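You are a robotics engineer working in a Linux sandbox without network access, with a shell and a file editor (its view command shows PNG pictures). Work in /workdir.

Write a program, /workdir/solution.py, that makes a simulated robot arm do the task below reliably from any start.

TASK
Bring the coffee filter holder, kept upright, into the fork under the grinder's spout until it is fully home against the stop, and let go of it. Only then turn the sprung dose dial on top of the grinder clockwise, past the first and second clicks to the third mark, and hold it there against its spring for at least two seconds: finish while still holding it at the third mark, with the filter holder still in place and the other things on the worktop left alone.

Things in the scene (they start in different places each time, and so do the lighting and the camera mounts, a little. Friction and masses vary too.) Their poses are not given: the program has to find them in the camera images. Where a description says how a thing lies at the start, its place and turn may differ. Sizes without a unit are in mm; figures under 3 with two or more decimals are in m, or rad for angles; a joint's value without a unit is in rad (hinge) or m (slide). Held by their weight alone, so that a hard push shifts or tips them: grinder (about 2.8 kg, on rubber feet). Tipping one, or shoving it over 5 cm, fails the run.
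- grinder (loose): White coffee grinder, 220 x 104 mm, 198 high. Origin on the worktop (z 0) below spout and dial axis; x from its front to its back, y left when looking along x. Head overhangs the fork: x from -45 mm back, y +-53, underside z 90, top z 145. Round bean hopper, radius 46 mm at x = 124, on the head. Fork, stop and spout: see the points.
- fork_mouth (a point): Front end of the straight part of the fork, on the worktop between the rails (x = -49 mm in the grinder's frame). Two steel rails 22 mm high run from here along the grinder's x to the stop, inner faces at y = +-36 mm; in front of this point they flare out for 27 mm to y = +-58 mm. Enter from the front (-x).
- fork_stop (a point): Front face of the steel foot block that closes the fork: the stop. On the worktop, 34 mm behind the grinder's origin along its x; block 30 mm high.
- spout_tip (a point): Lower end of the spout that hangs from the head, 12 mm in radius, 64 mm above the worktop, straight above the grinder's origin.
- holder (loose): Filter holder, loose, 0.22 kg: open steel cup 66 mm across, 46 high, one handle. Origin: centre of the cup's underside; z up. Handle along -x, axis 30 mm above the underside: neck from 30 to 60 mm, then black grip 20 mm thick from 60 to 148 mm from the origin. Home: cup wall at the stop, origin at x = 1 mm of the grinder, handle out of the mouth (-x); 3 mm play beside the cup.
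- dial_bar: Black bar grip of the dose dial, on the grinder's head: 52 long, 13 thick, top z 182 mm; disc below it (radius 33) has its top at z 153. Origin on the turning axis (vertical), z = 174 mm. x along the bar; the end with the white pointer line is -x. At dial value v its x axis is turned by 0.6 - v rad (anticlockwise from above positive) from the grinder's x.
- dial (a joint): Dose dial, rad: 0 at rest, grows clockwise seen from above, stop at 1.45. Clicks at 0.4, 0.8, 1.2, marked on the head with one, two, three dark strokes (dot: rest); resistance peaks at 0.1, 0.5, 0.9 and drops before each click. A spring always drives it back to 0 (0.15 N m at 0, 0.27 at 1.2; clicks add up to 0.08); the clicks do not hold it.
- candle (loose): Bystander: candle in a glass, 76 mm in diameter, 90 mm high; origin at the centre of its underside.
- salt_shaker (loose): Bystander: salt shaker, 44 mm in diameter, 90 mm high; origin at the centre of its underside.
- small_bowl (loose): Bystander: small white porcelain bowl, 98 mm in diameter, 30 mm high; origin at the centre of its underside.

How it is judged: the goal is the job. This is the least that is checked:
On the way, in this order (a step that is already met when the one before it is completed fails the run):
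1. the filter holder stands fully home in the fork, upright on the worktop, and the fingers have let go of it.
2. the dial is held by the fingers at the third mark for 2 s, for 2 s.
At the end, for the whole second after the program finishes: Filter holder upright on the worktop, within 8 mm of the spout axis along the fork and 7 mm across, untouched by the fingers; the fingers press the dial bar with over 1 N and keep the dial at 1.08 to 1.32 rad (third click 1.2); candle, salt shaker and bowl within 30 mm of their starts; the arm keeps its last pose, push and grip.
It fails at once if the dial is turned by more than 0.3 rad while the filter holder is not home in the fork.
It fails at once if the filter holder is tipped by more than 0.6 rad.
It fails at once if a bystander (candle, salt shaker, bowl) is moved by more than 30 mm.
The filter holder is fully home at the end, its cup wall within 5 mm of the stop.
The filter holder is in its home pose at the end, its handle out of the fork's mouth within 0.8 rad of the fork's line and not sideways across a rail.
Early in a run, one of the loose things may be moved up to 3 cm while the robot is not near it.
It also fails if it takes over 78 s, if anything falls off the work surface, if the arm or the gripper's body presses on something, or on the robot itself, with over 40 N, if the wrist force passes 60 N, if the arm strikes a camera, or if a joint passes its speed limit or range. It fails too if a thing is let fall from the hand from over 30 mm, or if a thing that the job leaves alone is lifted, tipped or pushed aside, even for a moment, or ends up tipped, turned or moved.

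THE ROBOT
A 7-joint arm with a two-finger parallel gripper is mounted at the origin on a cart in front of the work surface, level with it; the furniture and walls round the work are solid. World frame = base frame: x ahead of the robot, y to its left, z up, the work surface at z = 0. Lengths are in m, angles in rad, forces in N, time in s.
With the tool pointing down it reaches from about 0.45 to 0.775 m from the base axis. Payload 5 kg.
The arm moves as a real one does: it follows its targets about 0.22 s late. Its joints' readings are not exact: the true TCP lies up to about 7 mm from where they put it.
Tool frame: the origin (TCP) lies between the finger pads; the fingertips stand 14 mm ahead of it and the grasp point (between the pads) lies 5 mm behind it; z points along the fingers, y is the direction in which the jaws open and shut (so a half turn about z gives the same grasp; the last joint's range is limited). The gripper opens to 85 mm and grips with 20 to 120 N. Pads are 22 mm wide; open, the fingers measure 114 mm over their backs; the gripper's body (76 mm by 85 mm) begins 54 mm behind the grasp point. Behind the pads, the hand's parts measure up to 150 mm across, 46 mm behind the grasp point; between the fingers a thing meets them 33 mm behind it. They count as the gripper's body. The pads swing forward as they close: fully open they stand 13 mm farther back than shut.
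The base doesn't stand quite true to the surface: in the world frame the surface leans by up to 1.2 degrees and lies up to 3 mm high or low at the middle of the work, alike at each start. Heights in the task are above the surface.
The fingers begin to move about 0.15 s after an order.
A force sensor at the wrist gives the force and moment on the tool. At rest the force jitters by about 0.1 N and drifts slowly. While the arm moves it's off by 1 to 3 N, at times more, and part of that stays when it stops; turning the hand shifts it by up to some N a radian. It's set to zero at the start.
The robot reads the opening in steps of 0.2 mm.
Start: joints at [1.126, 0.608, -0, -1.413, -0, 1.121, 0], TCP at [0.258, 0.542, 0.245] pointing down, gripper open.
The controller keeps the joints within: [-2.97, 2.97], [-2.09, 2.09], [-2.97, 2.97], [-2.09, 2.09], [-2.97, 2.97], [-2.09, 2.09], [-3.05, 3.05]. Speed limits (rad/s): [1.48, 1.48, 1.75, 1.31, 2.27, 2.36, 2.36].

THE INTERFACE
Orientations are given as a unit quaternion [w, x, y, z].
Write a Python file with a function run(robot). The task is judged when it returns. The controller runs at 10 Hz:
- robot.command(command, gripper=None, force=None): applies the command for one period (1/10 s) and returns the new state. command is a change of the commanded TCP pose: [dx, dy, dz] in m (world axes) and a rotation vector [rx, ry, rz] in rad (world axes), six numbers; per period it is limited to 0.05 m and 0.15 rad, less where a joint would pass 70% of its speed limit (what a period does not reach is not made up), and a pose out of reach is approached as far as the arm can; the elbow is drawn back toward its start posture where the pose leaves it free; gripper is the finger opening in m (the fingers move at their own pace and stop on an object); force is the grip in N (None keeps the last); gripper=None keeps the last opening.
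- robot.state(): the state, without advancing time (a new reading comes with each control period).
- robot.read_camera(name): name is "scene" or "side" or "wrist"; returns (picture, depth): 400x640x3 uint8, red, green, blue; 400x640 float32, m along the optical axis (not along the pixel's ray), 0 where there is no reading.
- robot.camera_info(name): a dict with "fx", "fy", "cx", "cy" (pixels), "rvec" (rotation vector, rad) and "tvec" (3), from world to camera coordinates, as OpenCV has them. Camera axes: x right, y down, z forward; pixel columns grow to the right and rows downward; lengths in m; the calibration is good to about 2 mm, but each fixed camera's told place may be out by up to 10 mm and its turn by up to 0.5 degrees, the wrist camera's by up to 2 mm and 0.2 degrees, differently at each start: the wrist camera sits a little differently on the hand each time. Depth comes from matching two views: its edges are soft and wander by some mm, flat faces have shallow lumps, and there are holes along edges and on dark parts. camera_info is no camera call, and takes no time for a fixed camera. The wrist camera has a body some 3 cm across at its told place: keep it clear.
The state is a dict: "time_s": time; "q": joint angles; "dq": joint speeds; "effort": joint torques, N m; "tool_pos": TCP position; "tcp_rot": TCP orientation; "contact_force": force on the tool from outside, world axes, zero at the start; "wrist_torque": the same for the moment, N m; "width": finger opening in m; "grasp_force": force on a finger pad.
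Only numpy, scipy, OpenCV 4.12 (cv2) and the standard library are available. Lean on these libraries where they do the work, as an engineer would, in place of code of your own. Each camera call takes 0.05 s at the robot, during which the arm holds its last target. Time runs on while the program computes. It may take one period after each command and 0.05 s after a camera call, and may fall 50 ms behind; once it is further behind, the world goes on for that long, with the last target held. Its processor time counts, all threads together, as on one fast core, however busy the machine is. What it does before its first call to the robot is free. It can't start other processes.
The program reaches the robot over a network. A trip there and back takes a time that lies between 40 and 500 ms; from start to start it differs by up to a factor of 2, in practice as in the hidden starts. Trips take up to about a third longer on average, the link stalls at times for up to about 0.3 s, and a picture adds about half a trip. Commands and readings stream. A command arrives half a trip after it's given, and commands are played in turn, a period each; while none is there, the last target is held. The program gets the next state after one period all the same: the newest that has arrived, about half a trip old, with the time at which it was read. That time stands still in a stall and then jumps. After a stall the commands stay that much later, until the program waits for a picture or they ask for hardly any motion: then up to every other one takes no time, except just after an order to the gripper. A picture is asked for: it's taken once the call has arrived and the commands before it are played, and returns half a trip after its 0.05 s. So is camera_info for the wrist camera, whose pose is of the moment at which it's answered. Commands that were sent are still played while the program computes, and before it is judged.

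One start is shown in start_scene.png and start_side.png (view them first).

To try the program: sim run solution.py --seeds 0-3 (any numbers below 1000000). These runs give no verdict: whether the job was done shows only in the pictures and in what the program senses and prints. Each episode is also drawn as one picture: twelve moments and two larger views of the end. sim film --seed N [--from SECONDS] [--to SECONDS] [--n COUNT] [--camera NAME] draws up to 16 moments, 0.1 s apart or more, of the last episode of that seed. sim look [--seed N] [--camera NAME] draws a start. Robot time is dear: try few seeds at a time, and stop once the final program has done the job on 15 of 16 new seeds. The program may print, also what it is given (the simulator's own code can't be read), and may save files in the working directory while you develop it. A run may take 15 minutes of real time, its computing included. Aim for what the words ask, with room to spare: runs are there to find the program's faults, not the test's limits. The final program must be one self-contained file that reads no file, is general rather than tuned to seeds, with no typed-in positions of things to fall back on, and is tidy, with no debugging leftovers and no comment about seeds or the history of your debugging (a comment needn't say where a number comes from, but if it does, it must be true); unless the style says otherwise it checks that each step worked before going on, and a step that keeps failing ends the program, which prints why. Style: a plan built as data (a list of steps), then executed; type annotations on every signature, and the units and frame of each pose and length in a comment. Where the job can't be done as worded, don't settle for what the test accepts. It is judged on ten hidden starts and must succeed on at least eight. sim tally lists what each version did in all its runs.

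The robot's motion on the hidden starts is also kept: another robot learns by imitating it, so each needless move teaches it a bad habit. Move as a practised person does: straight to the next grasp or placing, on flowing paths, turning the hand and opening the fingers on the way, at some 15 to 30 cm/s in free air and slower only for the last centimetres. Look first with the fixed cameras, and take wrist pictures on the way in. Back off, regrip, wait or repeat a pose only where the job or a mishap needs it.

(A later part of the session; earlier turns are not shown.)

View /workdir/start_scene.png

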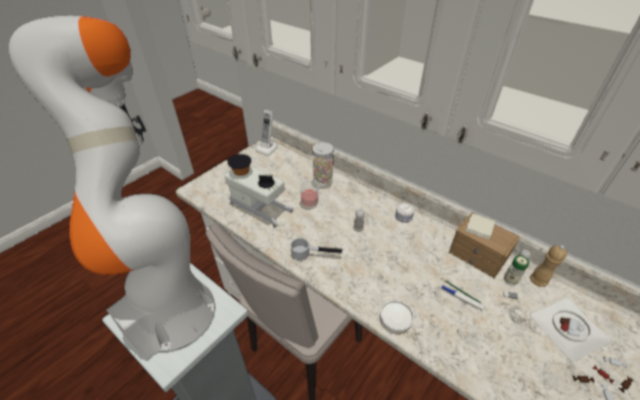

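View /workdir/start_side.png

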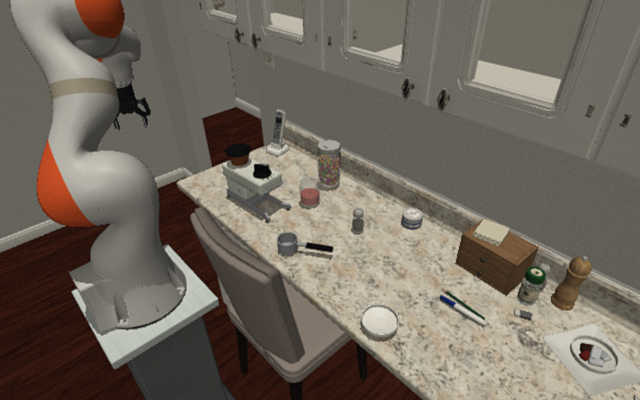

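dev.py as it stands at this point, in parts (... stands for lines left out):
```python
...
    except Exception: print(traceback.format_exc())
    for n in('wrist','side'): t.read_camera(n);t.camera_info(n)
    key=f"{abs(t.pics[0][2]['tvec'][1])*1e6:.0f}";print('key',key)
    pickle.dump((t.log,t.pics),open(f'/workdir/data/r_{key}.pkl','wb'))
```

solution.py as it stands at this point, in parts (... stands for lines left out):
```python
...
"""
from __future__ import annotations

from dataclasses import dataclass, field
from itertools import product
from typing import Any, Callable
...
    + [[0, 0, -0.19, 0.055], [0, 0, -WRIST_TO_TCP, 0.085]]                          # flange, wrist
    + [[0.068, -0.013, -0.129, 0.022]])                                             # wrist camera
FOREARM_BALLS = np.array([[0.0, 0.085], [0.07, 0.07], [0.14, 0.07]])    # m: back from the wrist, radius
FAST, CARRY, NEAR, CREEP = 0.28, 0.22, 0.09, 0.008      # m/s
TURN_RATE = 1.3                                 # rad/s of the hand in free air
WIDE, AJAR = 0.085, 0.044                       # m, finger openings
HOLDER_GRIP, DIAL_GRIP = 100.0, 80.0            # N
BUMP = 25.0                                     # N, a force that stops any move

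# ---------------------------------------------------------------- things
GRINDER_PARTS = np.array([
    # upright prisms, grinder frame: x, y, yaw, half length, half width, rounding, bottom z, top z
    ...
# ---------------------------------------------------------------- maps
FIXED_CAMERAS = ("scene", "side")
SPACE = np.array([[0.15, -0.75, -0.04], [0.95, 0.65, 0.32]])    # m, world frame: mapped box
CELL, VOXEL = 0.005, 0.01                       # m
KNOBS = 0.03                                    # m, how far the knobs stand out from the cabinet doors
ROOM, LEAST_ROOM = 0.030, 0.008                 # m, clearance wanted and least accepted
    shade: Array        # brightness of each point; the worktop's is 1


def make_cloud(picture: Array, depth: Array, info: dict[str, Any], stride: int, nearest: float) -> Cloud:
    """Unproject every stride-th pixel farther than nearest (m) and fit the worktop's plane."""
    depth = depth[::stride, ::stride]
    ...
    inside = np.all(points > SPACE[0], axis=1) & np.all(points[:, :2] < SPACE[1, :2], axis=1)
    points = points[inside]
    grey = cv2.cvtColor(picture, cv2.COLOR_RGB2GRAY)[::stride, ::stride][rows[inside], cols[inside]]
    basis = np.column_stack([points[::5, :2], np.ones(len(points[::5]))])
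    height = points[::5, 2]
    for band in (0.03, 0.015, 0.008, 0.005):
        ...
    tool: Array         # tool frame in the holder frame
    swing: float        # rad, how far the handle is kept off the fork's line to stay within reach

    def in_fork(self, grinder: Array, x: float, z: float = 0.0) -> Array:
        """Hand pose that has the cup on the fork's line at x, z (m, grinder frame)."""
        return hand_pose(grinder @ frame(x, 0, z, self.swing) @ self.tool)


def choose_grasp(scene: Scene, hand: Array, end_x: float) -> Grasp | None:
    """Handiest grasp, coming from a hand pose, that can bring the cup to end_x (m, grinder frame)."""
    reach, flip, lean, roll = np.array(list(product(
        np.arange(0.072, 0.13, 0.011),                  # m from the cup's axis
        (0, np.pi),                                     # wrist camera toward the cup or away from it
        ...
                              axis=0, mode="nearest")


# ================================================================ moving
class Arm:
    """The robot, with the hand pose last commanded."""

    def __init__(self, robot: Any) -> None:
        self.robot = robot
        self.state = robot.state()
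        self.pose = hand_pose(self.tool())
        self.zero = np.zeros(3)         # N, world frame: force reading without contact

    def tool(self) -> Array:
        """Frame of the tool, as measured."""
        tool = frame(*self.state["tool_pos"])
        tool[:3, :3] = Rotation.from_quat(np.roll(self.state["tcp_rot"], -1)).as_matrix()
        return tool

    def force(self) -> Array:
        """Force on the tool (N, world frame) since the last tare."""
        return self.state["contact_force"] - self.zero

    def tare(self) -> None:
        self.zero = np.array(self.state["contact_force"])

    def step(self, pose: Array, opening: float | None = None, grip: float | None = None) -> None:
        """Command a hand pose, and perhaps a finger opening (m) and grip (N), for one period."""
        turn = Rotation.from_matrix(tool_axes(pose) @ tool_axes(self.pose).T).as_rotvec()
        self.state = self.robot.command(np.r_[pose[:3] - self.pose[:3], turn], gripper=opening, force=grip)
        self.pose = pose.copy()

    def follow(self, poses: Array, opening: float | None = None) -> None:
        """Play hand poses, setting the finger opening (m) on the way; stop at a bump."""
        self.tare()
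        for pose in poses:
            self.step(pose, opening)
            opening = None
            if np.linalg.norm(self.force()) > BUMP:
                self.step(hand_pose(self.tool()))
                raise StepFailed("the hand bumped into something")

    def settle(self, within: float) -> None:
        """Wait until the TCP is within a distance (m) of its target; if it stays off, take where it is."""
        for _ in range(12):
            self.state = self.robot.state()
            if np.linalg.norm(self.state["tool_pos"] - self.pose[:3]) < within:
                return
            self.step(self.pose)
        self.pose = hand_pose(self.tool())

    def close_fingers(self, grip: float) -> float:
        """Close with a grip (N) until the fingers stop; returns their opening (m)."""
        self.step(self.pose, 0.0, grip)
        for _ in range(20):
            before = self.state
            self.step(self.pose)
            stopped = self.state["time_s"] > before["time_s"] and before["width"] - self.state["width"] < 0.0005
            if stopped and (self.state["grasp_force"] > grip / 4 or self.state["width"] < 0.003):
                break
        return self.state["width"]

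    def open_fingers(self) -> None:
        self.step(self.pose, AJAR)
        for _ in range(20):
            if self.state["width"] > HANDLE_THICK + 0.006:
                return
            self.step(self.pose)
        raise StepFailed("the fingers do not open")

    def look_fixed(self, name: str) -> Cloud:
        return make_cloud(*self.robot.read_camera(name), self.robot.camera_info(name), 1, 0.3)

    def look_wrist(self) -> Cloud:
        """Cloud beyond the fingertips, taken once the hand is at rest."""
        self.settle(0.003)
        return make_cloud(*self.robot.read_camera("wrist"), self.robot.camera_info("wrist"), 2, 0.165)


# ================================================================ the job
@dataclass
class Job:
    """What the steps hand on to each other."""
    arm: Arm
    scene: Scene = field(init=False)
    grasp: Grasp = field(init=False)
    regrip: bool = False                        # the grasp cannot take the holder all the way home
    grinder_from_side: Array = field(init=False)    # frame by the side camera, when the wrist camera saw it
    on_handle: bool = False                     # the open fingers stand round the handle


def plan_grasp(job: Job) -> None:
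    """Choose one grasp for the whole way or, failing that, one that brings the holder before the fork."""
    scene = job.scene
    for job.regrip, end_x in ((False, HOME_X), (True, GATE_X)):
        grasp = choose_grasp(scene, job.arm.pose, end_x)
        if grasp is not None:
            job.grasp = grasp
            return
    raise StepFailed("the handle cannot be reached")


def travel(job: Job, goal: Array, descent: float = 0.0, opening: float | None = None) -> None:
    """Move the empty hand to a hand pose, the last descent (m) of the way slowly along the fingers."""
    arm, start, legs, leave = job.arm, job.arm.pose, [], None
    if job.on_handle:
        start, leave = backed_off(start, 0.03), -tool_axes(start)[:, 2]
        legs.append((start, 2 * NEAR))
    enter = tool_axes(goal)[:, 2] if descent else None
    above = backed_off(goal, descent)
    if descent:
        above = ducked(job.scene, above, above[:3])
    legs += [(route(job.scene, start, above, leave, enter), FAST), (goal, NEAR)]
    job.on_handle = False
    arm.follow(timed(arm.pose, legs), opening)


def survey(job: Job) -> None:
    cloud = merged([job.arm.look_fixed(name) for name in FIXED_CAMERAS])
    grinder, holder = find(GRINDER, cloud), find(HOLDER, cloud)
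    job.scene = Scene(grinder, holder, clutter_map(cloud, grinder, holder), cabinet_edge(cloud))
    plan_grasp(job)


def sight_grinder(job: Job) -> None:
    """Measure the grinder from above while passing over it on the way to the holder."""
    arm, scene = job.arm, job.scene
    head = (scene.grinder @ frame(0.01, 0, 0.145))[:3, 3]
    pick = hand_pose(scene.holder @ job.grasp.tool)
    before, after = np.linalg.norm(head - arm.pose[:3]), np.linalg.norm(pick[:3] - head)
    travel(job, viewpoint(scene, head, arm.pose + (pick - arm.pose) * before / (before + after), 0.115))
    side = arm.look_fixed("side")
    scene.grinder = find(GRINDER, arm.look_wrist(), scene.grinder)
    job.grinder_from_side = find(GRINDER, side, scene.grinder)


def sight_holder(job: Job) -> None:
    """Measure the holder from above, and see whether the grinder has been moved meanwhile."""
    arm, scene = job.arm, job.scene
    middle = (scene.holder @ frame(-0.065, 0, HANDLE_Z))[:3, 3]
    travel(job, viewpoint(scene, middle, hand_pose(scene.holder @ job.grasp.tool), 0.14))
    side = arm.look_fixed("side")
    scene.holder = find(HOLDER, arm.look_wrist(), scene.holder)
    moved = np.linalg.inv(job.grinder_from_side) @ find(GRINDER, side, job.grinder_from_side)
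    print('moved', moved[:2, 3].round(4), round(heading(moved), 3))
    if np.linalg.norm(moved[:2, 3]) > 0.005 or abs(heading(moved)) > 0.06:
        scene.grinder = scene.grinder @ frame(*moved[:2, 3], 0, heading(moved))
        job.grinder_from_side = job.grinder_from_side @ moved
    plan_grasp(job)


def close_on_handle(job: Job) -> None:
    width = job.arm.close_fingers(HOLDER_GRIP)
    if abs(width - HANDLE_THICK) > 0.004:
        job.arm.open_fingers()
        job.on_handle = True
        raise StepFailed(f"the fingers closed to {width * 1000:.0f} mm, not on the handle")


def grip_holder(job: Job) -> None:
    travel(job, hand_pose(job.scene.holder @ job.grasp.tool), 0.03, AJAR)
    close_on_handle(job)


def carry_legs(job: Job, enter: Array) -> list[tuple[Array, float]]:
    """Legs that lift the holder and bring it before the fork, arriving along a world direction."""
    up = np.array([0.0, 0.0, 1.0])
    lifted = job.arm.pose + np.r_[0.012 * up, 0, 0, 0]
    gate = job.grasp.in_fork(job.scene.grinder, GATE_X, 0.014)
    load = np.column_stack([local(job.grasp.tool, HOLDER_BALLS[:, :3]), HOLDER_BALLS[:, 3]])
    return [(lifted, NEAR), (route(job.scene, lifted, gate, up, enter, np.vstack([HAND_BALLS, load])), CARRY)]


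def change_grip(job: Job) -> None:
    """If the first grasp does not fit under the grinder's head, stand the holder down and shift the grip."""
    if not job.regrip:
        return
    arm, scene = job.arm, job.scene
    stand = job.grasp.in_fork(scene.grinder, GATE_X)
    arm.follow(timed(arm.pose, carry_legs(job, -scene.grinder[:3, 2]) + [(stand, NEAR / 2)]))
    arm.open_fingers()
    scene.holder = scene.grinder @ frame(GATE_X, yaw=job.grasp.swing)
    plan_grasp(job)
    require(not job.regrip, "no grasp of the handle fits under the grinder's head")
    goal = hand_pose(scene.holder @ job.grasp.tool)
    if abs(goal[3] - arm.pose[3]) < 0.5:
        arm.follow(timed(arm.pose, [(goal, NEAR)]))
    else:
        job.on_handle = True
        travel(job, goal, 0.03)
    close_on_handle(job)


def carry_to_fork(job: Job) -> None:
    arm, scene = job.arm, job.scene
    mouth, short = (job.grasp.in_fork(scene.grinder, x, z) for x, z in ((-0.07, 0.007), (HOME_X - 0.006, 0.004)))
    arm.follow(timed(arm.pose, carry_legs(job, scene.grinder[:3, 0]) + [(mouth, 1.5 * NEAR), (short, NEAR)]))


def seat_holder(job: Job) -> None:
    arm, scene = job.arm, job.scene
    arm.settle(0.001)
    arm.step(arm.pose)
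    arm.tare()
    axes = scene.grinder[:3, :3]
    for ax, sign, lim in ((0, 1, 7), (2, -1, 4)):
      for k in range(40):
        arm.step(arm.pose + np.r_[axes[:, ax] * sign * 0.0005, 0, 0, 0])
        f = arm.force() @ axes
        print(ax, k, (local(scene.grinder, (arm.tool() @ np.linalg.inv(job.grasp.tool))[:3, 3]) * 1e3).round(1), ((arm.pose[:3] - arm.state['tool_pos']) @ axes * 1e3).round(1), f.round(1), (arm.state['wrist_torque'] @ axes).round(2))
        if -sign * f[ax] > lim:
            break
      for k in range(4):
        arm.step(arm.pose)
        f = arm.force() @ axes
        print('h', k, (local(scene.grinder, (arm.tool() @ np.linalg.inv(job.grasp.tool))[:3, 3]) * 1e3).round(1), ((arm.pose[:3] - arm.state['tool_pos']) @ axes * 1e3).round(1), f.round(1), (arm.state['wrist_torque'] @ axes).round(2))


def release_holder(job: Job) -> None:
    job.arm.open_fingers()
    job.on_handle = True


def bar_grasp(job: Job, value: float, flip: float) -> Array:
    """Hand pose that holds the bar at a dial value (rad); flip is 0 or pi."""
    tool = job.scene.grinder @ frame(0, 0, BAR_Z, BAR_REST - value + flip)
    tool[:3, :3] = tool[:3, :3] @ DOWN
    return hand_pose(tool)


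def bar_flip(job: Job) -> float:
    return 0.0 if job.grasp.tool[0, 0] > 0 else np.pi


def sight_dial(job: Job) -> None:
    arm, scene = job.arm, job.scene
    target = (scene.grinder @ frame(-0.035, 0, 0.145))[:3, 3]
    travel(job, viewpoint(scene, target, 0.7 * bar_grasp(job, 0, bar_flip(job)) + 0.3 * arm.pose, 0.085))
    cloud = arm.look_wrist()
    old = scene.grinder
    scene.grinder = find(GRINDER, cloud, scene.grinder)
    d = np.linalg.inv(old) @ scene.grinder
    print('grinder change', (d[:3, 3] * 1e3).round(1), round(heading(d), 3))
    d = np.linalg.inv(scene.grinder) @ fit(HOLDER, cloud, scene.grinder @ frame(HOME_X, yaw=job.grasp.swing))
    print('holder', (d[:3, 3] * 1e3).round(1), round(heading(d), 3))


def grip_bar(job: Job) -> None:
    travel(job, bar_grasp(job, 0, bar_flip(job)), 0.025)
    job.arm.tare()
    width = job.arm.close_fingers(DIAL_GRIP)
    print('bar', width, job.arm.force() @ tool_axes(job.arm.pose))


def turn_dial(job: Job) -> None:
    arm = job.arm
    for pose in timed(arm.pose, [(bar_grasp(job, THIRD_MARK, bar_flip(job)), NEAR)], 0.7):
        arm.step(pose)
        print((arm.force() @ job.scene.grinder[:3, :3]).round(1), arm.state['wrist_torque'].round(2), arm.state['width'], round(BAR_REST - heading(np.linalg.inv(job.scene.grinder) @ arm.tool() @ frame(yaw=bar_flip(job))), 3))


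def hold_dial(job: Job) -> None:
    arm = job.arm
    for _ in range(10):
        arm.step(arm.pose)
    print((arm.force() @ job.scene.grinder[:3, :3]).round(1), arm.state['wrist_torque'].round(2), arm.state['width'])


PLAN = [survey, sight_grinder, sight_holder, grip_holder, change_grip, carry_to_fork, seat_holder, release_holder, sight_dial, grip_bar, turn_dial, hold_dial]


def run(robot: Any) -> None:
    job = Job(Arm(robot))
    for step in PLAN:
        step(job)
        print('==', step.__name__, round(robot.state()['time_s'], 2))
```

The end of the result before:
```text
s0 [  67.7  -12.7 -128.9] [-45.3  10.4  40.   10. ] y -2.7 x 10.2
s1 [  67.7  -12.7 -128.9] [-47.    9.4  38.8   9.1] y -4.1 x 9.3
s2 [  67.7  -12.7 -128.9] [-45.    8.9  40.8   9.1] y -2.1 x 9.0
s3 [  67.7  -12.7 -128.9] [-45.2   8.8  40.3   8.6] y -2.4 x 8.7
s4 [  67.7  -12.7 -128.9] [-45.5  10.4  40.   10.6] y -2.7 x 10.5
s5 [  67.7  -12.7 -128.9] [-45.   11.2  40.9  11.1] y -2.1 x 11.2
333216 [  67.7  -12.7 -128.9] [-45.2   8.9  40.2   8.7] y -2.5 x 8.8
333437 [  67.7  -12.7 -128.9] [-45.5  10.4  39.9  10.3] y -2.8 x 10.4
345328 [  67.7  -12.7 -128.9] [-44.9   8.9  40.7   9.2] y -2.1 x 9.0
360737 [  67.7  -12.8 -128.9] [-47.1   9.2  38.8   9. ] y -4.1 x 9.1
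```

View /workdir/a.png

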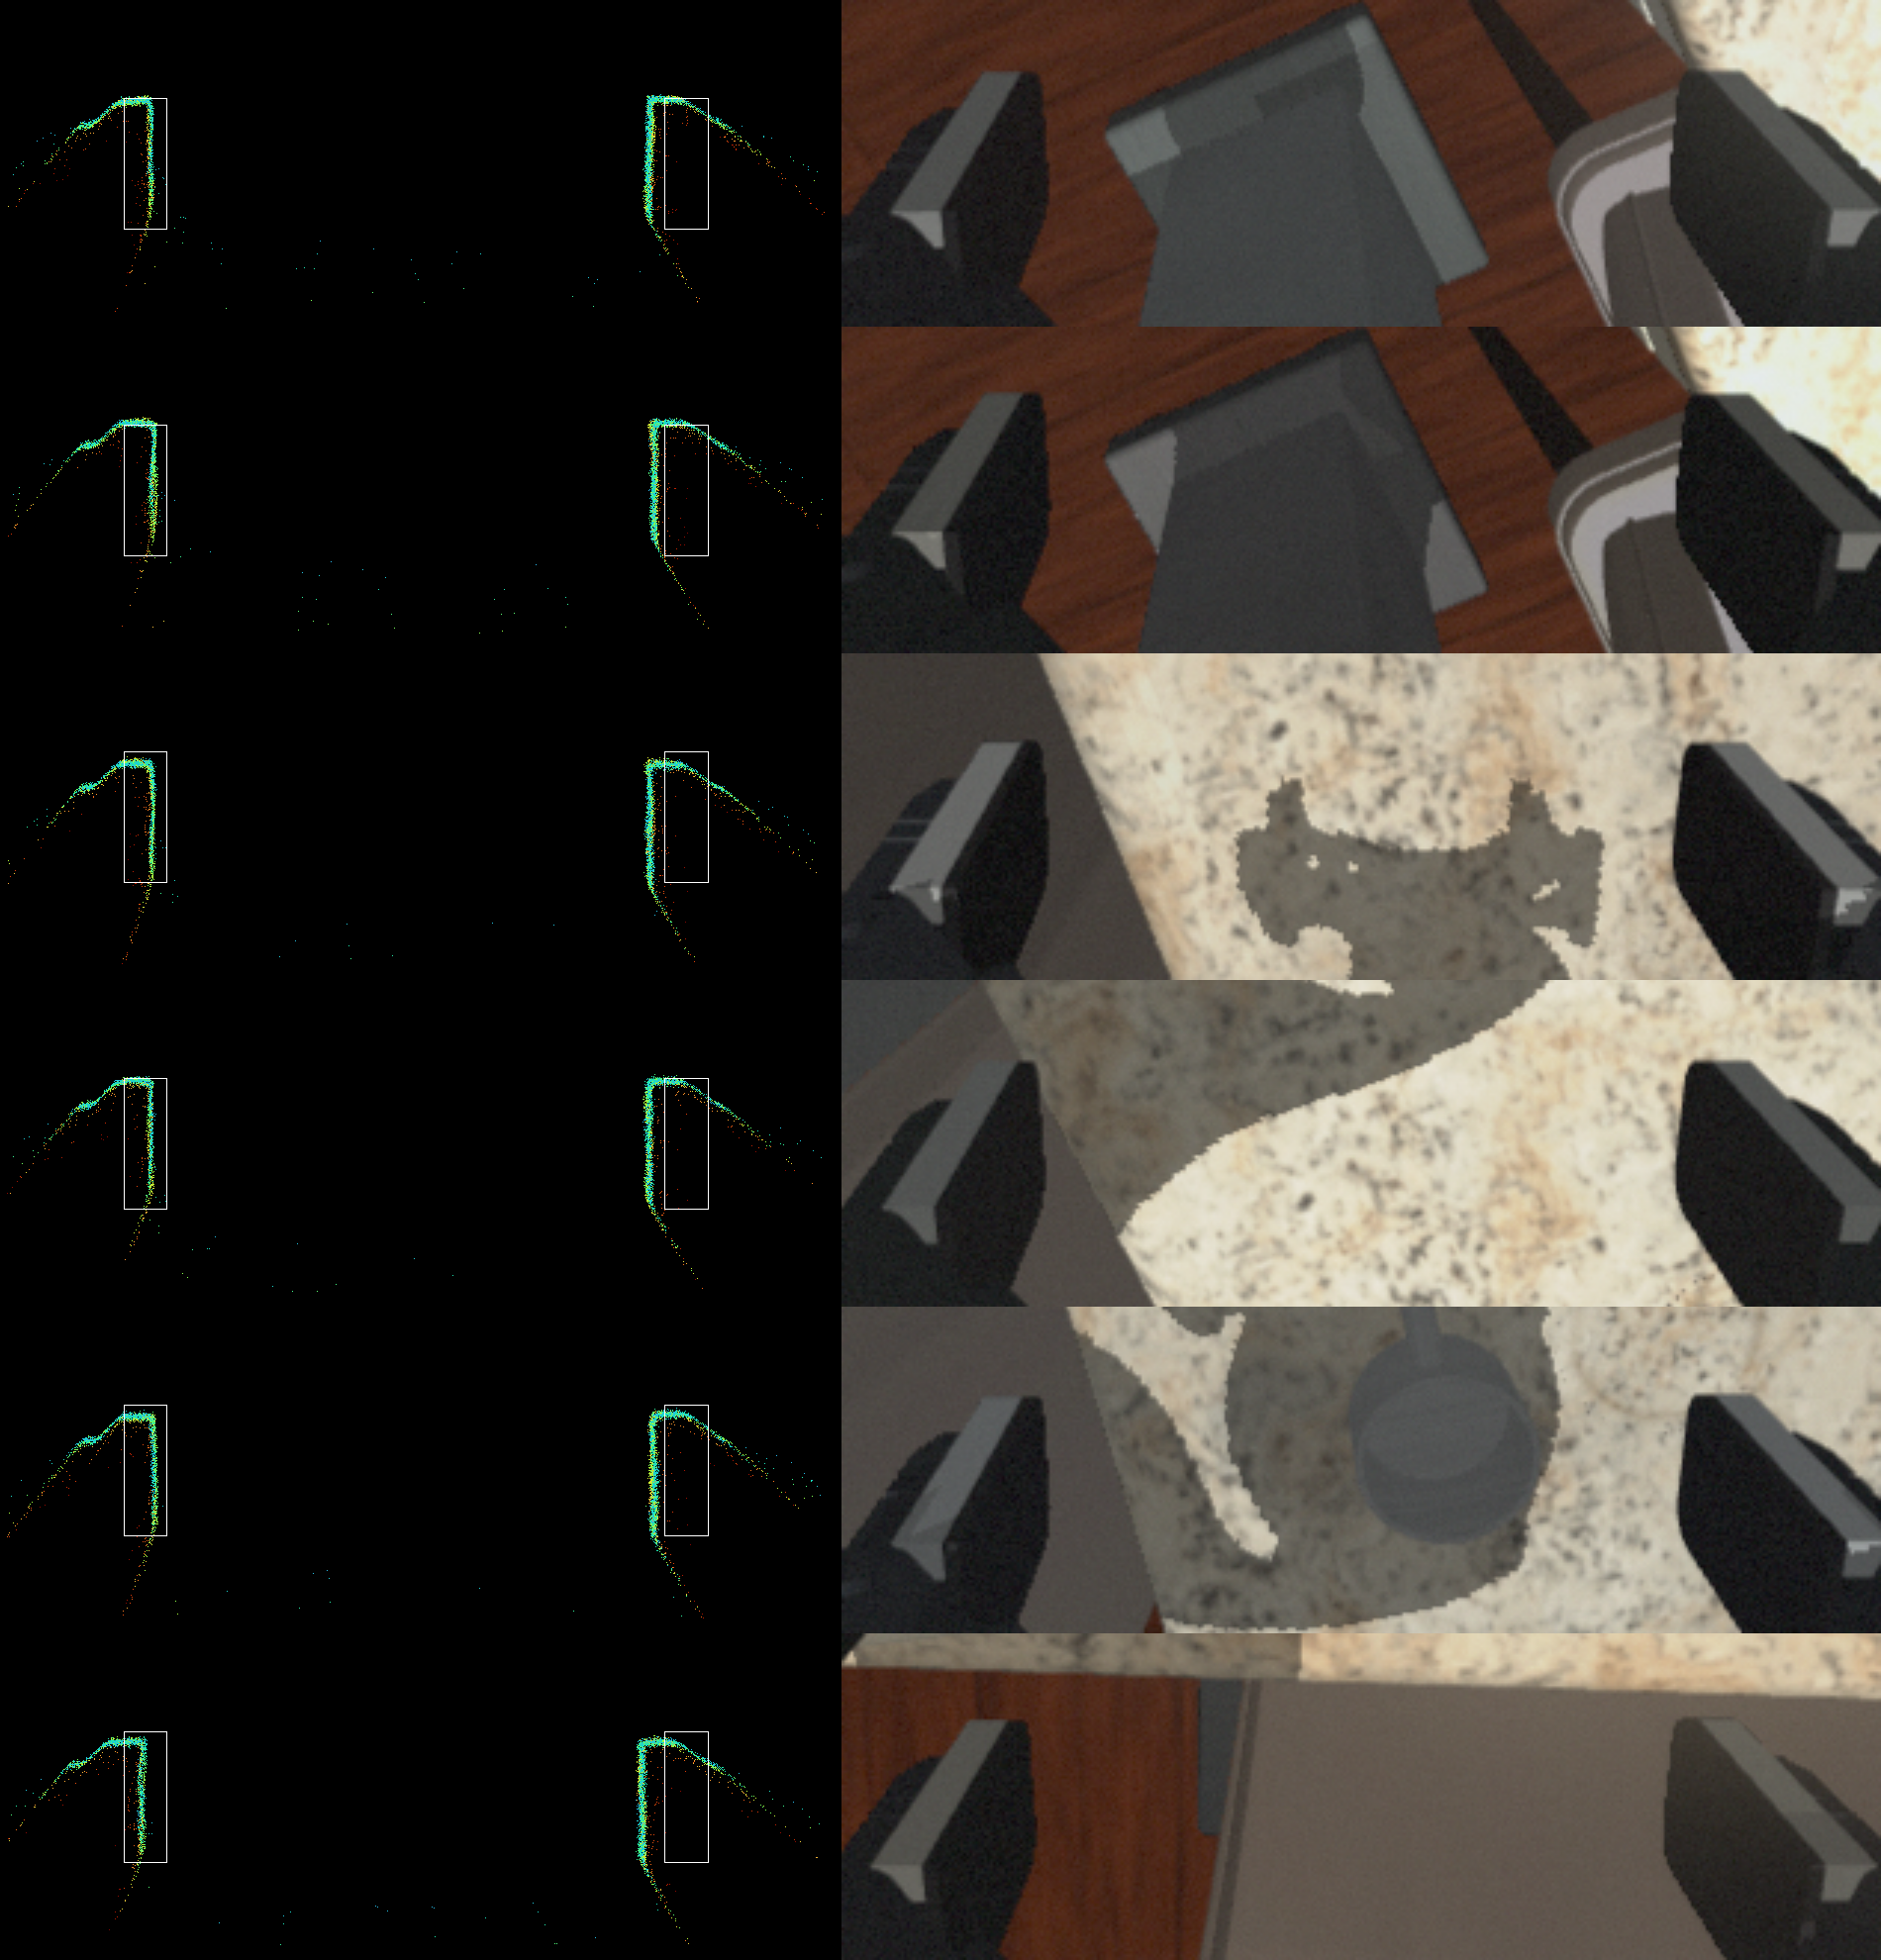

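```bash
cd /workdir; python3 - <<'E'
s=open('solution.py').read()
def rep(a,b):
    global s
    assert s.count(a)>=1,a
    s=s.replace(a,b)
def between(a,b,new):
    global s
    i=s.index(a);j=s.index(b,i) if b else len(s);s=s[:i]+new+s[j:]
rep("from dataclasses","from collections import Counter, deque\nfrom dataclasses")
between("FAST, CARRY","# ---------------------------------------------------------------- things",'''PAD_WIDTH = 0.022                               # m, along the tool's x
FAST, CARRY, NEAR, CREEP = 0.28, 0.22, 0.09, 0.005      # m/s of the TCP
TURN_RATE, DIAL_RATE = 1.3, 0.8                 # rad/s of the hand in free air and on the dial
AJAR = 0.044                                    # m, finger opening for the handle and the bar
HOLDER_GRIP, DIAL_GRIP = 100.0, 60.0            # N
TOUCH, BUMP = 3.5, 20.0                         # N: felt as contact; stops a move
GIVE = 1.2e-5                                   # m per period that the hand yields per N above TOUCH

''')
between("def make_cloud","    basis = np",'''def unproject(depth: Array, info: dict[str, Any], rows: Array, cols: Array) -> Array:
    """World points (m) of the given pixels."""
    rays = np.column_stack([(cols - info["cx"]) / info["fx"], (rows - info["cy"]) / info["fy"], np.ones(len(rows))])
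    return (rays * depth[rows, cols, None] - info["tvec"]) @ Rotation.from_rotvec(info["rvec"]).as_matrix()


def make_cloud(picture: Array, depth: Array, info: dict[str, Any], stride: int, shift: Array) -> Cloud:
    """Cloud of every stride-th pixel, corrected by a shift (m, world frame), with the worktop's plane fitted."""
    rows, cols = stride * np.array(np.nonzero(depth[::stride, ::stride] > PAST_FINGERS))
    points = unproject(depth, info, rows, cols) + shift
    inside = np.all(points > SPACE[0], axis=1) & np.all(points[:, :2] < SPACE[1, :2], axis=1)
    points, grey = points[inside], cv2.cvtColor(picture, cv2.COLOR_RGB2GRAY)[rows[inside], cols[inside]]
''')
rep("CELL, VOXEL =","PAST_FINGERS = 0.165                            # m along the optical axis: nearer pixels show the hand\nCELL, VOXEL =")
between("# ================================================================ moving",None,'''# ================================================================ moving
class Arm:
    """The robot, with the hand pose last commanded."""

    def __init__(self, robot: Any) -> None:
        self.robot = robot
        self.state = robot.state()
        self.pose = hand_pose(self.tool())
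        self.readings = deque([self.state["contact_force"]], maxlen=4)      # N, world frame
        self.zero = np.zeros(3)                 # N, world frame: the reading without contact
        self.camera_shift = np.zeros(3)         # m, tool frame: true less told place of the wrist camera

    def tool(self) -> Array:
        """Frame of the tool, as measured."""
        tool = frame(*self.state["tool_pos"])
        tool[:3, :3] = Rotation.from_quat(np.roll(self.state["tcp_rot"], -1)).as_matrix()
        return tool

    def force(self) -> Array:
        """Force on the tool (N, world frame) since the last tare."""
        return self.state["contact_force"] - self.zero

    def tare(self) -> None:
        self.zero = np.median(self.readings, axis=0)

    def holds(self, thickness: float) -> bool:
        """Whether the fingers squeeze something of this thickness (m); the pads sink in a little."""
        return -0.006 < self.state["width"] - thickness < 0.003 and self.state["grasp_force"] > 15

    def step(self, pose: Array, opening: float | None = None, grip: float | None = None) -> None:
        """Command a hand pose, and perhaps a finger opening (m) and grip (N), for one period."""
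        turn = Rotation.from_matrix(tool_axes(pose) @ tool_axes(self.pose).T).as_rotvec()
        self.state = self.robot.command(np.r_[pose[:3] - self.pose[:3], turn], gripper=opening, force=grip)
        self.pose = pose.copy()
        self.readings.append(self.state["contact_force"])

    def follow(self, poses: Array, opening: float | None = None) -> None:
        """Play hand poses, setting the finger opening (m) on the way; stop at a bump."""
        self.tare()
        bump = BUMP + np.linalg.norm(self.zero)
        for pose in poses:
            self.step(pose, opening)
            opening = None
            if np.linalg.norm(self.state["contact_force"]) > bump:
                for rest in timed(self.pose, [(hand_pose(self.tool()), FAST)]):
                    self.step(rest)
                raise StepFailed("the hand bumped into something")

    def comply(self, poses: Array) -> None:
        """Play hand poses with something held that cannot shift, yielding to any force from it."""
        offset = np.zeros(6)
        for pose in poses:
            force = self.force()
            offset[:3] += GIVE * force * max(1 - TOUCH / (np.linalg.norm(force) + 1e-9), 0)
            self.step(pose + offset)

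    def settle(self) -> None:
        """Wait for the TCP to reach its target; if it stays off, make where it is the target."""
        for _ in range(15):
            self.state = self.robot.state()
            if np.linalg.norm(self.state["tool_pos"] - self.pose[:3]) < 0.0015:
                return
            self.step(self.pose)
        self.pose = hand_pose(self.tool())

    def await_grip(self, thickness: float) -> bool:
        """Wait for closing fingers to hold something of this thickness (m); False if they do not."""
        for _ in range(15):
            self.step(self.pose)
            if self.holds(thickness):
                return True
        return False

    def open_fingers(self) -> None:
        self.step(self.pose, AJAR)
        for _ in range(20):
            if self.state["width"] > HANDLE_THICK + 0.006:
                return
            self.step(self.pose)
        raise StepFailed("the fingers do not open")

    def look_fixed(self, name: str) -> Cloud:
        return make_cloud(*self.robot.read_camera(name), self.robot.camera_info(name), 1, np.zeros(3))

    def look_wrist(self) -> Cloud:
        self.settle()
        return make_cloud(*self.robot.read_camera("wrist"), self.robot.camera_info("wrist"), 2,
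                          tool_axes(self.pose) @ self.camera_shift)


# ================================================================ the job
@dataclass
class Job:
    """What the steps hand on to each other."""
    arm: Arm
    scene: Scene = field(init=False)
    grasp: Grasp = field(init=False)
    side_grinder: Array = field(init=False)     # frame that the side camera gives for scene.grinder
    regrip: bool = False                        # the grasp cannot take the holder all the way home
    astride: bool = False                       # the open fingers stand round the handle or the bar
    idle_torque: float = 0.0                    # N m about the world's z, read before the dial is gripped

    def cup(self) -> Array:
        """Where the held cup is (m, grinder frame), by the measured tool frame."""
        return local(self.scene.grinder, (self.arm.tool() @ np.linalg.inv(self.grasp.tool))[:3, 3])

    def in_fork(self, x: float, z: float = 0.0) -> Array:
        """Hand pose that has the held cup on the fork's line at x, z (m, grinder frame)."""
        return hand_pose(self.scene.grinder @ frame(x, 0, z, self.grasp.swing) @ self.grasp.tool)

    def on_handle(self) -> Array:
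        """Hand pose that grips the holder where it stands."""
        return hand_pose(self.scene.holder @ self.grasp.tool)

    def on_bar(self, value: float) -> Array:
        """Hand pose that grips the bar at a dial value (rad), facing the way the hand did on the handle."""
        flip = 0.0 if self.grasp.tool[0, 0] > 0 else np.pi
        tool = self.scene.grinder @ frame(0, 0, BAR_Z, BAR_REST - value + flip)
        tool[:3, :3] = tool[:3, :3] @ DOWN
        return hand_pose(tool)


def plan_grasp(job: Job) -> None:
    """Choose one grasp for the whole way or, failing that, one that brings the holder before the fork."""
    for end_x in (HOME_X, GATE_X):
        grasp = choose_grasp(job.scene, job.arm.pose, end_x)
        if grasp is not None:
            job.grasp, job.regrip = grasp, end_x != HOME_X
            return
    raise StepFailed("the handle cannot be reached")


def track_grinder(job: Job) -> None:
    """Follow the grinder with the side camera, in case it was moved after the wrist camera measured it."""
    try:
        seen = find(GRINDER, job.arm.look_fixed("side"), job.side_grinder)
    except StepFailed:      # the arm hides it
        return
    moved = np.linalg.inv(job.side_grinder) @ seen
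    if np.linalg.norm(moved[:2, 3]) > 0.007 or abs(heading(moved)) > 0.08:
        job.scene.grinder = job.scene.grinder @ frame(*moved[:2, 3], 0, heading(moved))
        job.side_grinder = seen


def travel(job: Job, goal: Array, descent: float = 0.0, opening: float | None = None) -> None:
    """Move the empty hand to a hand pose, the last descent (m) of the way slowly along the fingers."""
    arm, scene = job.arm, job.scene
    start, end, legs, leave, enter = arm.pose, goal, [], None, None
    if job.astride:
        start, leave = backed_off(start, 0.03), -tool_axes(start)[:, 2]
        start = ducked(scene, start, start[:3])
        legs.append((start, 2 * NEAR))
    if descent:
        end, enter = backed_off(goal, descent), tool_axes(goal)[:, 2]
        end = ducked(scene, end, end[:3])
    legs += [(route(scene, start, end, leave, enter), FAST), (goal, NEAR)]
    job.astride = False
    arm.follow(timed(arm.pose, legs), opening)


def let_go(job: Job) -> None:
    job.arm.open_fingers()
    job.astride = True


def confirm_grip(job: Job, thickness: float, what: str) -> None:
    """Wait for the closing fingers to hold a part of this thickness (m); let go again if they miss it."""
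    if not job.arm.await_grip(thickness):
        width = job.arm.state["width"]
        let_go(job)
        raise StepFailed(f"the fingers closed to {width * 1000:.0f} mm, not on the {what}")


def legs_to_gate(job: Job, enter: Array) -> list[tuple[Array, float]]:
    """Legs that lift the holder and bring it before the fork, arriving along a world direction."""
    require(job.arm.holds(HANDLE_THICK), "the filter holder is not in the hand")
    up = np.array([0.0, 0.0, 1.0])
    lifted = job.arm.pose + np.r_[0.012 * up, 0, 0, 0]
    load = np.column_stack([local(job.grasp.tool, HOLDER_BALLS[:, :3]), HOLDER_BALLS[:, 3]])
    curve = route(job.scene, lifted, job.in_fork(GATE_X, 0.014), up, enter, np.vstack([HAND_BALLS, load]))
    return [(lifted, NEAR), (curve, CARRY)]


# ---------------------------------------------------------------- steps
def calibrate_camera(job: Job) -> None:
    """Find how the wrist camera sits on the hand from where it sees the faces of the open pads."""
    arm = job.arm
    _, depth = arm.robot.read_camera("wrist")
    hand = unproject(depth, arm.robot.camera_info("wrist"), *np.nonzero((depth > 0) & (depth < PAST_FINGERS)))
    x, y, z = local(arm.tool(), hand).T
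    pads = [(np.abs(side * y - arm.state["width"] / 2) < 0.012) & (np.abs(z + 0.015) < 0.01) & (np.abs(x) < 0.025)
            for side in (-1, 1)]
    inner = [pad & (np.abs(x) < 0.006) for pad in pads]
    require(min(face.sum() for face in inner) > 50, "the wrist camera does not see the pads")
    arm.camera_shift = np.array([PAD_WIDTH / 2 - np.mean([np.percentile(x[pad], 85) for pad in pads]),
                                 -np.mean([np.median(y[face]) for face in inner]), 0.0])


def survey(job: Job) -> None:
    """Find the grinder, the holder and the obstacles with the fixed cameras."""
    cloud = merged([job.arm.look_fixed(name) for name in FIXED_CAMERAS])
    grinder, holder = find(GRINDER, cloud), find(HOLDER, cloud)
    job.scene = Scene(grinder, holder, clutter_map(cloud, grinder, holder), cabinet_edge(cloud))
    plan_grasp(job)


def sight_grinder(job: Job) -> None:
    """Measure the grinder from above while passing over it on the way to the holder."""
    arm, scene = job.arm, job.scene
    head, pick = (scene.grinder @ frame(0.01, 0, 0.145))[:3, 3], job.on_handle()
    before, after = np.linalg.norm(head - arm.pose[:3]), np.linalg.norm(pick[:3] - head)
    travel(job, viewpoint(scene, head, arm.pose + (pick - arm.pose) * before / (before + after), 0.115))
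    side = arm.look_fixed("side")
    scene.grinder = find(GRINDER, arm.look_wrist(), scene.grinder)
    job.side_grinder = find(GRINDER, side, scene.grinder)


def sight_holder(job: Job) -> None:
    """Measure the holder from above on the way down to it, and settle on the grasp."""
    scene = job.scene
    travel(job, viewpoint(scene, (scene.holder @ frame(-0.065, 0, HANDLE_Z))[:3, 3], job.on_handle(), 0.14))
    track_grinder(job)
    scene.holder = find(HOLDER, job.arm.look_wrist(), scene.holder)
    plan_grasp(job)


def grip_holder(job: Job) -> None:
    travel(job, job.on_handle(), 0.03, AJAR)
    job.arm.step(job.arm.pose, 0.0, HOLDER_GRIP)
    track_grinder(job)
    confirm_grip(job, HANDLE_THICK, "handle")


def change_grip(job: Job) -> None:
    """If the first grasp does not fit under the grinder's head, stand the holder down and shift the grip."""
    if not job.regrip:
        return
    arm, scene = job.arm, job.scene
    arm.follow(timed(arm.pose, legs_to_gate(job, -scene.grinder[:3, 2]) + [(job.in_fork(GATE_X), NEAR / 2)]))
    scene.holder = scene.grinder @ frame(GATE_X, yaw=job.grasp.swing)
    let_go(job)
    plan_grasp(job)
    require(not job.regrip, "no grasp of the handle fits under the grinder's head")
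    if abs(job.on_handle()[3] - arm.pose[3]) < np.pi / 2:       # same way round: slide along the handle
        arm.follow(timed(arm.pose, [(job.on_handle(), NEAR)]))
        job.astride = False
    else:
        travel(job, job.on_handle(), 0.03)
    arm.step(arm.pose, 0.0, HOLDER_GRIP)
    confirm_grip(job, HANDLE_THICK, "handle")


def creep_home(job: Job) -> None:
    """Creep along the fork and downward, each way until the cup is felt to touch."""
    arm = job.arm
    ways = np.array([job.scene.grinder[:3, 0], -job.scene.grinder[:3, 2]])      # world directions
    touched = np.zeros(2, bool)
    arm.tare()
    while not touched.all():
        pushback = -ways @ arm.force()
        new = ~touched & (pushback > TOUCH + 0.5 * np.maximum(pushback[::-1], 0))   # more than friction
        touched |= new
        lead = ways @ (arm.pose[:3] - arm.state["tool_pos"])
        advance = np.where(new, 0.0002 - lead, np.where(touched, 0.0, CREEP * PERIOD))
        arm.step(arm.pose + np.r_[advance @ ways, 0, 0, 0])
        x, _, z = job.cup()
        require(x < HOME_X + 0.018 and z > -0.010, "the cup does not meet the stop and the worktop")
        require(np.linalg.norm(arm.force()) < 2 * BUMP and np.linalg.norm(lead) < 0.04, "the cup is jammed")
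    x, _, z = job.cup()
    require(x > HOME_X - 0.014 and z < 0.010, "the cup is held up short of its place")
    require(arm.holds(HANDLE_THICK), "the handle slipped in the fingers")
    job.scene.holder = job.scene.grinder @ frame(x, yaw=job.grasp.swing)


def seat_holder(job: Job) -> None:
    """Carry the holder into the fork just above the worktop and stand it against the stop."""
    arm = job.arm
    legs = legs_to_gate(job, job.scene.grinder[:3, 0]) + [
        (job.in_fork(-0.07, 0.007), 1.5 * NEAR), (job.in_fork(-0.015, 0.005), NEAR),
        (job.in_fork(HOME_X - 0.004, 0.0045), NEAR / 2)]
    try:
        arm.follow(timed(arm.pose, legs))
        creep_home(job)
    except StepFailed:
        x, y, _ = job.cup()
        if x > GATE_X and abs(y) < 0.02:
            arm.follow(timed(arm.pose, [(job.in_fork(x - 0.005, 0.006), NEAR), (job.in_fork(GATE_X, 0.006), NEAR)]))
        track_grinder(job)
        raise


def sight_dial(job: Job) -> None:
    """On the way up to the dial, measure the grinder again and make sure that the holder stayed home."""
    arm, scene = job.arm, job.scene
    front = (scene.grinder @ frame(-0.035, 0, 0.145))[:3, 3]
    travel(job, viewpoint(scene, front, 0.7 * job.on_bar(0.0) + 0.3 * arm.pose, 0.085))
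    cloud = arm.look_wrist()
    scene.grinder = find(GRINDER, cloud, scene.grinder)
    scene.holder = fit(HOLDER, cloud, scene.holder)


def grip_bar(job: Job) -> None:
    arm = job.arm
    travel(job, job.on_bar(0.0), 0.025)
    arm.step(arm.pose, 0.0, DIAL_GRIP)
    arm.tare()
    job.idle_torque = arm.state["wrist_torque"][2]
    confirm_grip(job, BAR_THICK, "dial's bar")


def turn_dial(job: Job) -> None:
    job.arm.comply(timed(job.arm.pose, [(job.on_bar(THIRD_MARK), NEAR)], DIAL_RATE))


def hold_dial(job: Job) -> None:
    arm = job.arm
    arm.comply(np.tile(arm.pose, (round(HOLD_TIME / PERIOD), 1)))


@dataclass(frozen=True)
class Step:
    name: str
    action: Callable[[Job], None]
    resume: str             # the step to go on from if this one fails


PLAN = [
    Step("calibrate the wrist camera", calibrate_camera, "calibrate the wrist camera"),
    Step("survey the worktop", survey, "survey the worktop"),
    Step("sight the grinder", sight_grinder, "survey the worktop"),
    Step("sight the holder", sight_holder, "sight the holder"),
    Step("grip the holder", grip_holder, "sight the holder"),
    Step("change the grip if need be", change_grip, "sight the holder"),
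    Step("seat the holder", seat_holder, "seat the holder"),
    Step("let go of the holder", let_go, "let go of the holder"),
    Step("sight the dial", sight_dial, "sight the dial"),
    Step("grip the dial", grip_bar, "sight the dial"),
    Step("turn the dial", turn_dial, "sight the dial"),
    Step("hold the dial", hold_dial, "sight the dial"),
]
TRIES = 3


def run(robot: Any) -> None:
    """Work through the plan; a step that fails TRIES times ends the program."""
    job, names, failures, index = Job(Arm(robot)), [step.name for step in PLAN], Counter(), 0
    while index < len(PLAN):
        step = PLAN[index]
        try:
            step.action(job)
            index += 1
        except StepFailed as why:
            failures[step.name] += 1
            print(f"Could not {step.name}: {why}.")
            if failures[step.name] == TRIES:
                print("Giving up.")
                return
            index = names.index(step.resume)
    print("The filter holder is home and the dial is held at the third mark.")
''')
between("\n    def in_fork(self, grinder","\n\ndef choose_grasp","")
open('solution.py','w').write(s)
E
cat > dev.py <<'E'
import sys; sys.path.insert(0,'/workdir')
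import pickle, numpy as np, traceback, dataclasses
import solution as S
from scipy.spatial.transform import Rotation as Ro
np.set_printoptions(precision=1,suppress=True,linewidth=200)
class Tap:
    def __init__(s,r): s.r=r;s.log=[];s.pics=[]
    def state(s): return s.r.state()
    def command(s,c,gripper=None,force=None):
        st=s.r.command(c,gripper=gripper,force=force);s.log.append((np.array(c),gripper,st));return st
    def read_camera(s,n):
        p=s.r.read_camera(n);s.pics.append([n,p,None,s.r.state()]);return p
    def camera_info(s,n):
        i=s.r.camera_info(n);s.pics[-1][2]=i;return i
def rel(a,b):
    d=np.linalg.inv(a)@b;return f"{d[:3,3]*1e3} {S.heading(d):.3f}"
def gdesc(G):
    g=G.tool;a=Ro.from_matrix(g[:3,:3]@S.DOWN).as_euler('XYZ',degrees=True);return f"d={-g[0,3]*1e3:.0f} {'toward' if g[0,0]>0 else 'away'} lean={-a[1]:.0f} roll={a[0]:.0f} sw={G.swing:.2f}"
def run(robot,hook=None):
    t=Tap(robot);notes=[];jobs=[];marks=[]
    find=S.find
    def spy(shape,cloud,near=None):
        r=find(shape,cloud,near)
        notes.append(f"{shape.name[0]}:{rel(near,r) if near is not None else rel(np.eye(4),r)}");return r
    S.find=spy
    def wrap(step):
        def act(job):
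            jobs[:]=[job];n=len(t.log)
            if hook: hook(step.name,job)
            try: step.action(job)
            finally:
                F=np.array([l[2]['contact_force'] for l in t.log[n:]]).reshape(-1,3);marks.append((step.name,n,len(t.log)))
                nm=step.action.__name__
                if nm=='calibrate_camera': notes.append(str(job.arm.camera_shift*1e3))
                if nm in('sight_holder',) or nm=='change_grip' and len(F): notes.append(gdesc(job.grasp)+f' regrip={job.regrip}')
                if nm=='seat_holder': notes.append(f'cup {job.cup()*1e3} w {job.arm.state["width"]*1e3:.1f}')
                if nm=='sight_dial': notes.append('holder in grinder '+rel(job.scene.grinder,job.scene.holder))
                if nm in('turn_dial','hold_dial'): notes.append(f'F {job.arm.force()} Mz {job.arm.state["wrist_torque"][2]-job.idle_torque:.2f} w {job.arm.state["width"]*1e3:.1f} yawerr {S.hand_pose(job.arm.tool())[3]-job.on_bar(1.2)[3]:.3f} q7 {job.arm.state["q"][6]:.2f}')
                if len(F) or notes: print(f"{robot.state()['time_s']:5.1f} {nm:14s} Fmax {np.linalg.norm(F,axis=1).max() if len(F) else 0:4.1f}",' | '.join(notes))
                notes.clear()
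        return dataclasses.replace(step,action=act)
    plan=S.PLAN;S.PLAN=[wrap(s) for s in plan]
    try: S.run(t)
    except Exception: print(traceback.format_exc())
    finally:
        S.PLAN=plan;S.find=find
    for n in('wrist','side'): t.read_camera(n);t.camera_info(n)
    Q=np.array([l[2]['q'] for l in t.log]);print('max|q|',np.abs(Q).max(0).round(2).tolist())
    key=f"{abs([p for p in t.pics if p[0]=='scene'][0][2]['tvec'][1])*1e6:.0f}";print('key',key)
    pickle.dump((t.log,t.pics),open(f'/workdir/data/r_{key}.pkl','wb'))
    pickle.dump((marks,jobs[0].scene.grinder,jobs[0].scene.holder,jobs[0].arm.camera_shift),open(f'/workdir/data/m_{key}.pkl','wb'))
E
sim run dev.py --seeds 3,17,26
```

```text
seed 3: ran (24.83 s, 0.61 s of it while the program computed)
  peaks (forces smoothed over 0.04 s; joint_speed as a share of its limit): {'wrist_N': 20.69, 'joint_speed': 0.55}
  printed:
      0.2 calibrate_camera Fmax  0.0 [0.8 2.6 0. ]
      0.8 survey         Fmax  0.0 g:[516.9 195.7   0. ] 1.569 | f:[ 405.2 -241.5    0. ] -1.868
      3.4 sight_grinder  Fmax  2.7 g:[-1.2  0.9  4.6] 0.011 | g:[  0.5  -2.6 -13.1] -0.014
      6.0 sight_holder   Fmax  3.5 g:[4.  1.  0.2] 0.001 | f:[  6.1 -22.    7.1] -0.015 | d=116 away lean=-0 roll=-0 sw=0.00 regrip=False
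      7.6 grip_holder    Fmax  2.3 g:[-0.5  0.3  0.3] 0.004
     13.2 seat_holder    Fmax 23.2 cup [ 1.2 -0.3 -2.4] w 17.0
     13.6 let_go         Fmax 15.6 
     15.8 sight_dial     Fmax  3.9 g:[1.4 0.9 0.1] 0.011 | holder in grinder [ 1.7 -0.9  0. ] 0.007
     17.2 grip_bar       Fmax 12.1 
     19.1 turn_dial      Fmax 15.0 F [ 3.2  1.2 -2.4] Mz 0.28 w 11.8 yawerr 0.089 q7 2.32
     23.1 hold_dial      Fmax  4.9 F [ 3.4 -0.6 -1.5] Mz 0.31 w 11.8 yawerr 0.000 q7 2.49
    The filter holder is home and the dial is held at the third mark.
    max|q| [1.13, 0.85, 0.55, 2.01, 0.64, 1.12, 2.49]
    key 333437
seed 17: ran (24.02 s, 0.57 s of it while the program computed)
  peaks (forces smoothed over 0.04 s; joint_speed as a share of its limit): {'wrist_N': 18.63, 'joint_speed': 0.51}
  printed:
      0.2 calibrate_camera Fmax  0.0 [-0.3  3.2  0. ]
      0.8 survey         Fmax  0.0 g:[442.  110.9   0. ] 1.418 | f:[ 479.2 -184.7    0. ] 1.532
      3.7 sight_grinder  Fmax  4.5 g:[  2.8 -11.2   5.2] 0.065 | g:[-4.3  9.  -6.8] 0.009
      6.5 sight_holder   Fmax  4.1 g:[ 18.2 -13.2  -0. ] -0.015 | f:[-4.1 -2.6  6.7] 0.008 | d=116 toward lean=16 roll=-0 sw=0.00 regrip=False
      8.0 grip_holder    Fmax  2.3 g:[0.7 1.6 1. ] 0.016
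     12.4 seat_holder    Fmax 13.8 cup [-2.1 -0.2 -1.8] w 17.0
     12.8 let_go         Fmax 10.9 
     14.8 sight_dial     Fmax  3.3 g:[-1.2 -1.3 -0.1] 0.017 | holder in grinder [ 1.8 -0.   0. ] -0.015
     16.3 grip_bar       Fmax 15.4 
     18.2 turn_dial      Fmax 19.5 F [ 0.8  1.4 -1.5] Mz 0.34 w 11.8 yawerr 0.148 q7 -0.82
     22.2 hold_dial      Fmax  2.6 F [ 0.4  1.3 -1.1] Mz 0.30 w 11.8 yawerr 0.000 q7 -0.63
    The filter holder is home and the dial is held at the third mark.
    max|q| [1.13, 0.94, 0.2, 1.97, 0.35, 1.27, 2.39]
    key 355282
seed 26: ran (23.85 s, 0.58 s of it while the program computed)
  peaks (forces smoothed over 0.04 s; joint_speed as a share of its limit): {'wrist_N': 13.98, 'joint_speed': 0.43}
  printed:
      0.2 calibrate_camera Fmax  0.0 [2.5 3.1 0. ]
      0.8 survey         Fmax  0.0 g:[464.  -10.2   0. ] 1.648 | f:[ 524.3 -262.4    0. ] 0.699
      4.2 sight_grinder  Fmax  3.1 g:[-2.4 -0.5  3.9] -0.024 | g:[-0.9  1.1 -3.3] 0.015
      6.4 sight_holder   Fmax  2.5 g:[1.3 1.6 0.2] -0.029 | f:[-28.2   5.6   5.4] -0.059 | d=116 toward lean=16 roll=-0 sw=0.00 regrip=False
      7.8 grip_holder    Fmax  2.4 
     11.9 seat_holder    Fmax 13.8 cup [-1.8 -0.3 -1.1] w 17.0
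     12.4 let_go         Fmax 11.9 
     14.7 sight_dial     Fmax  2.7 g:[-3.  -1.  -0.4] 0.023 | holder in grinder [5.3 0.3 0. ] -0.024
     16.1 grip_bar       Fmax 11.1 
     18.1 turn_dial      Fmax 13.4 F [ 0.6  2.7 -0.4] Mz 0.28 w 11.8 yawerr 0.103 q7 -1.21
     22.1 hold_dial      Fmax  3.1 F [ 0.5  1.8 -0.8] Mz 0.27 w 11.8 yawerr 0.000 q7 -1.09
    The filter holder is home and the dial is held at the third mark.
    max|q| [1.13, 0.87, 0.32, 2.03, 0.55, 1.12, 2.27]
    key 347530
seed 3 drawn, picture: /workdir/pics/film_45_3.png
seed 17 drawn, picture: /workdir/pics/film_45_17.png
seed 26 drawn, picture: /workdir/pics/film_45_26.png
3 run
```

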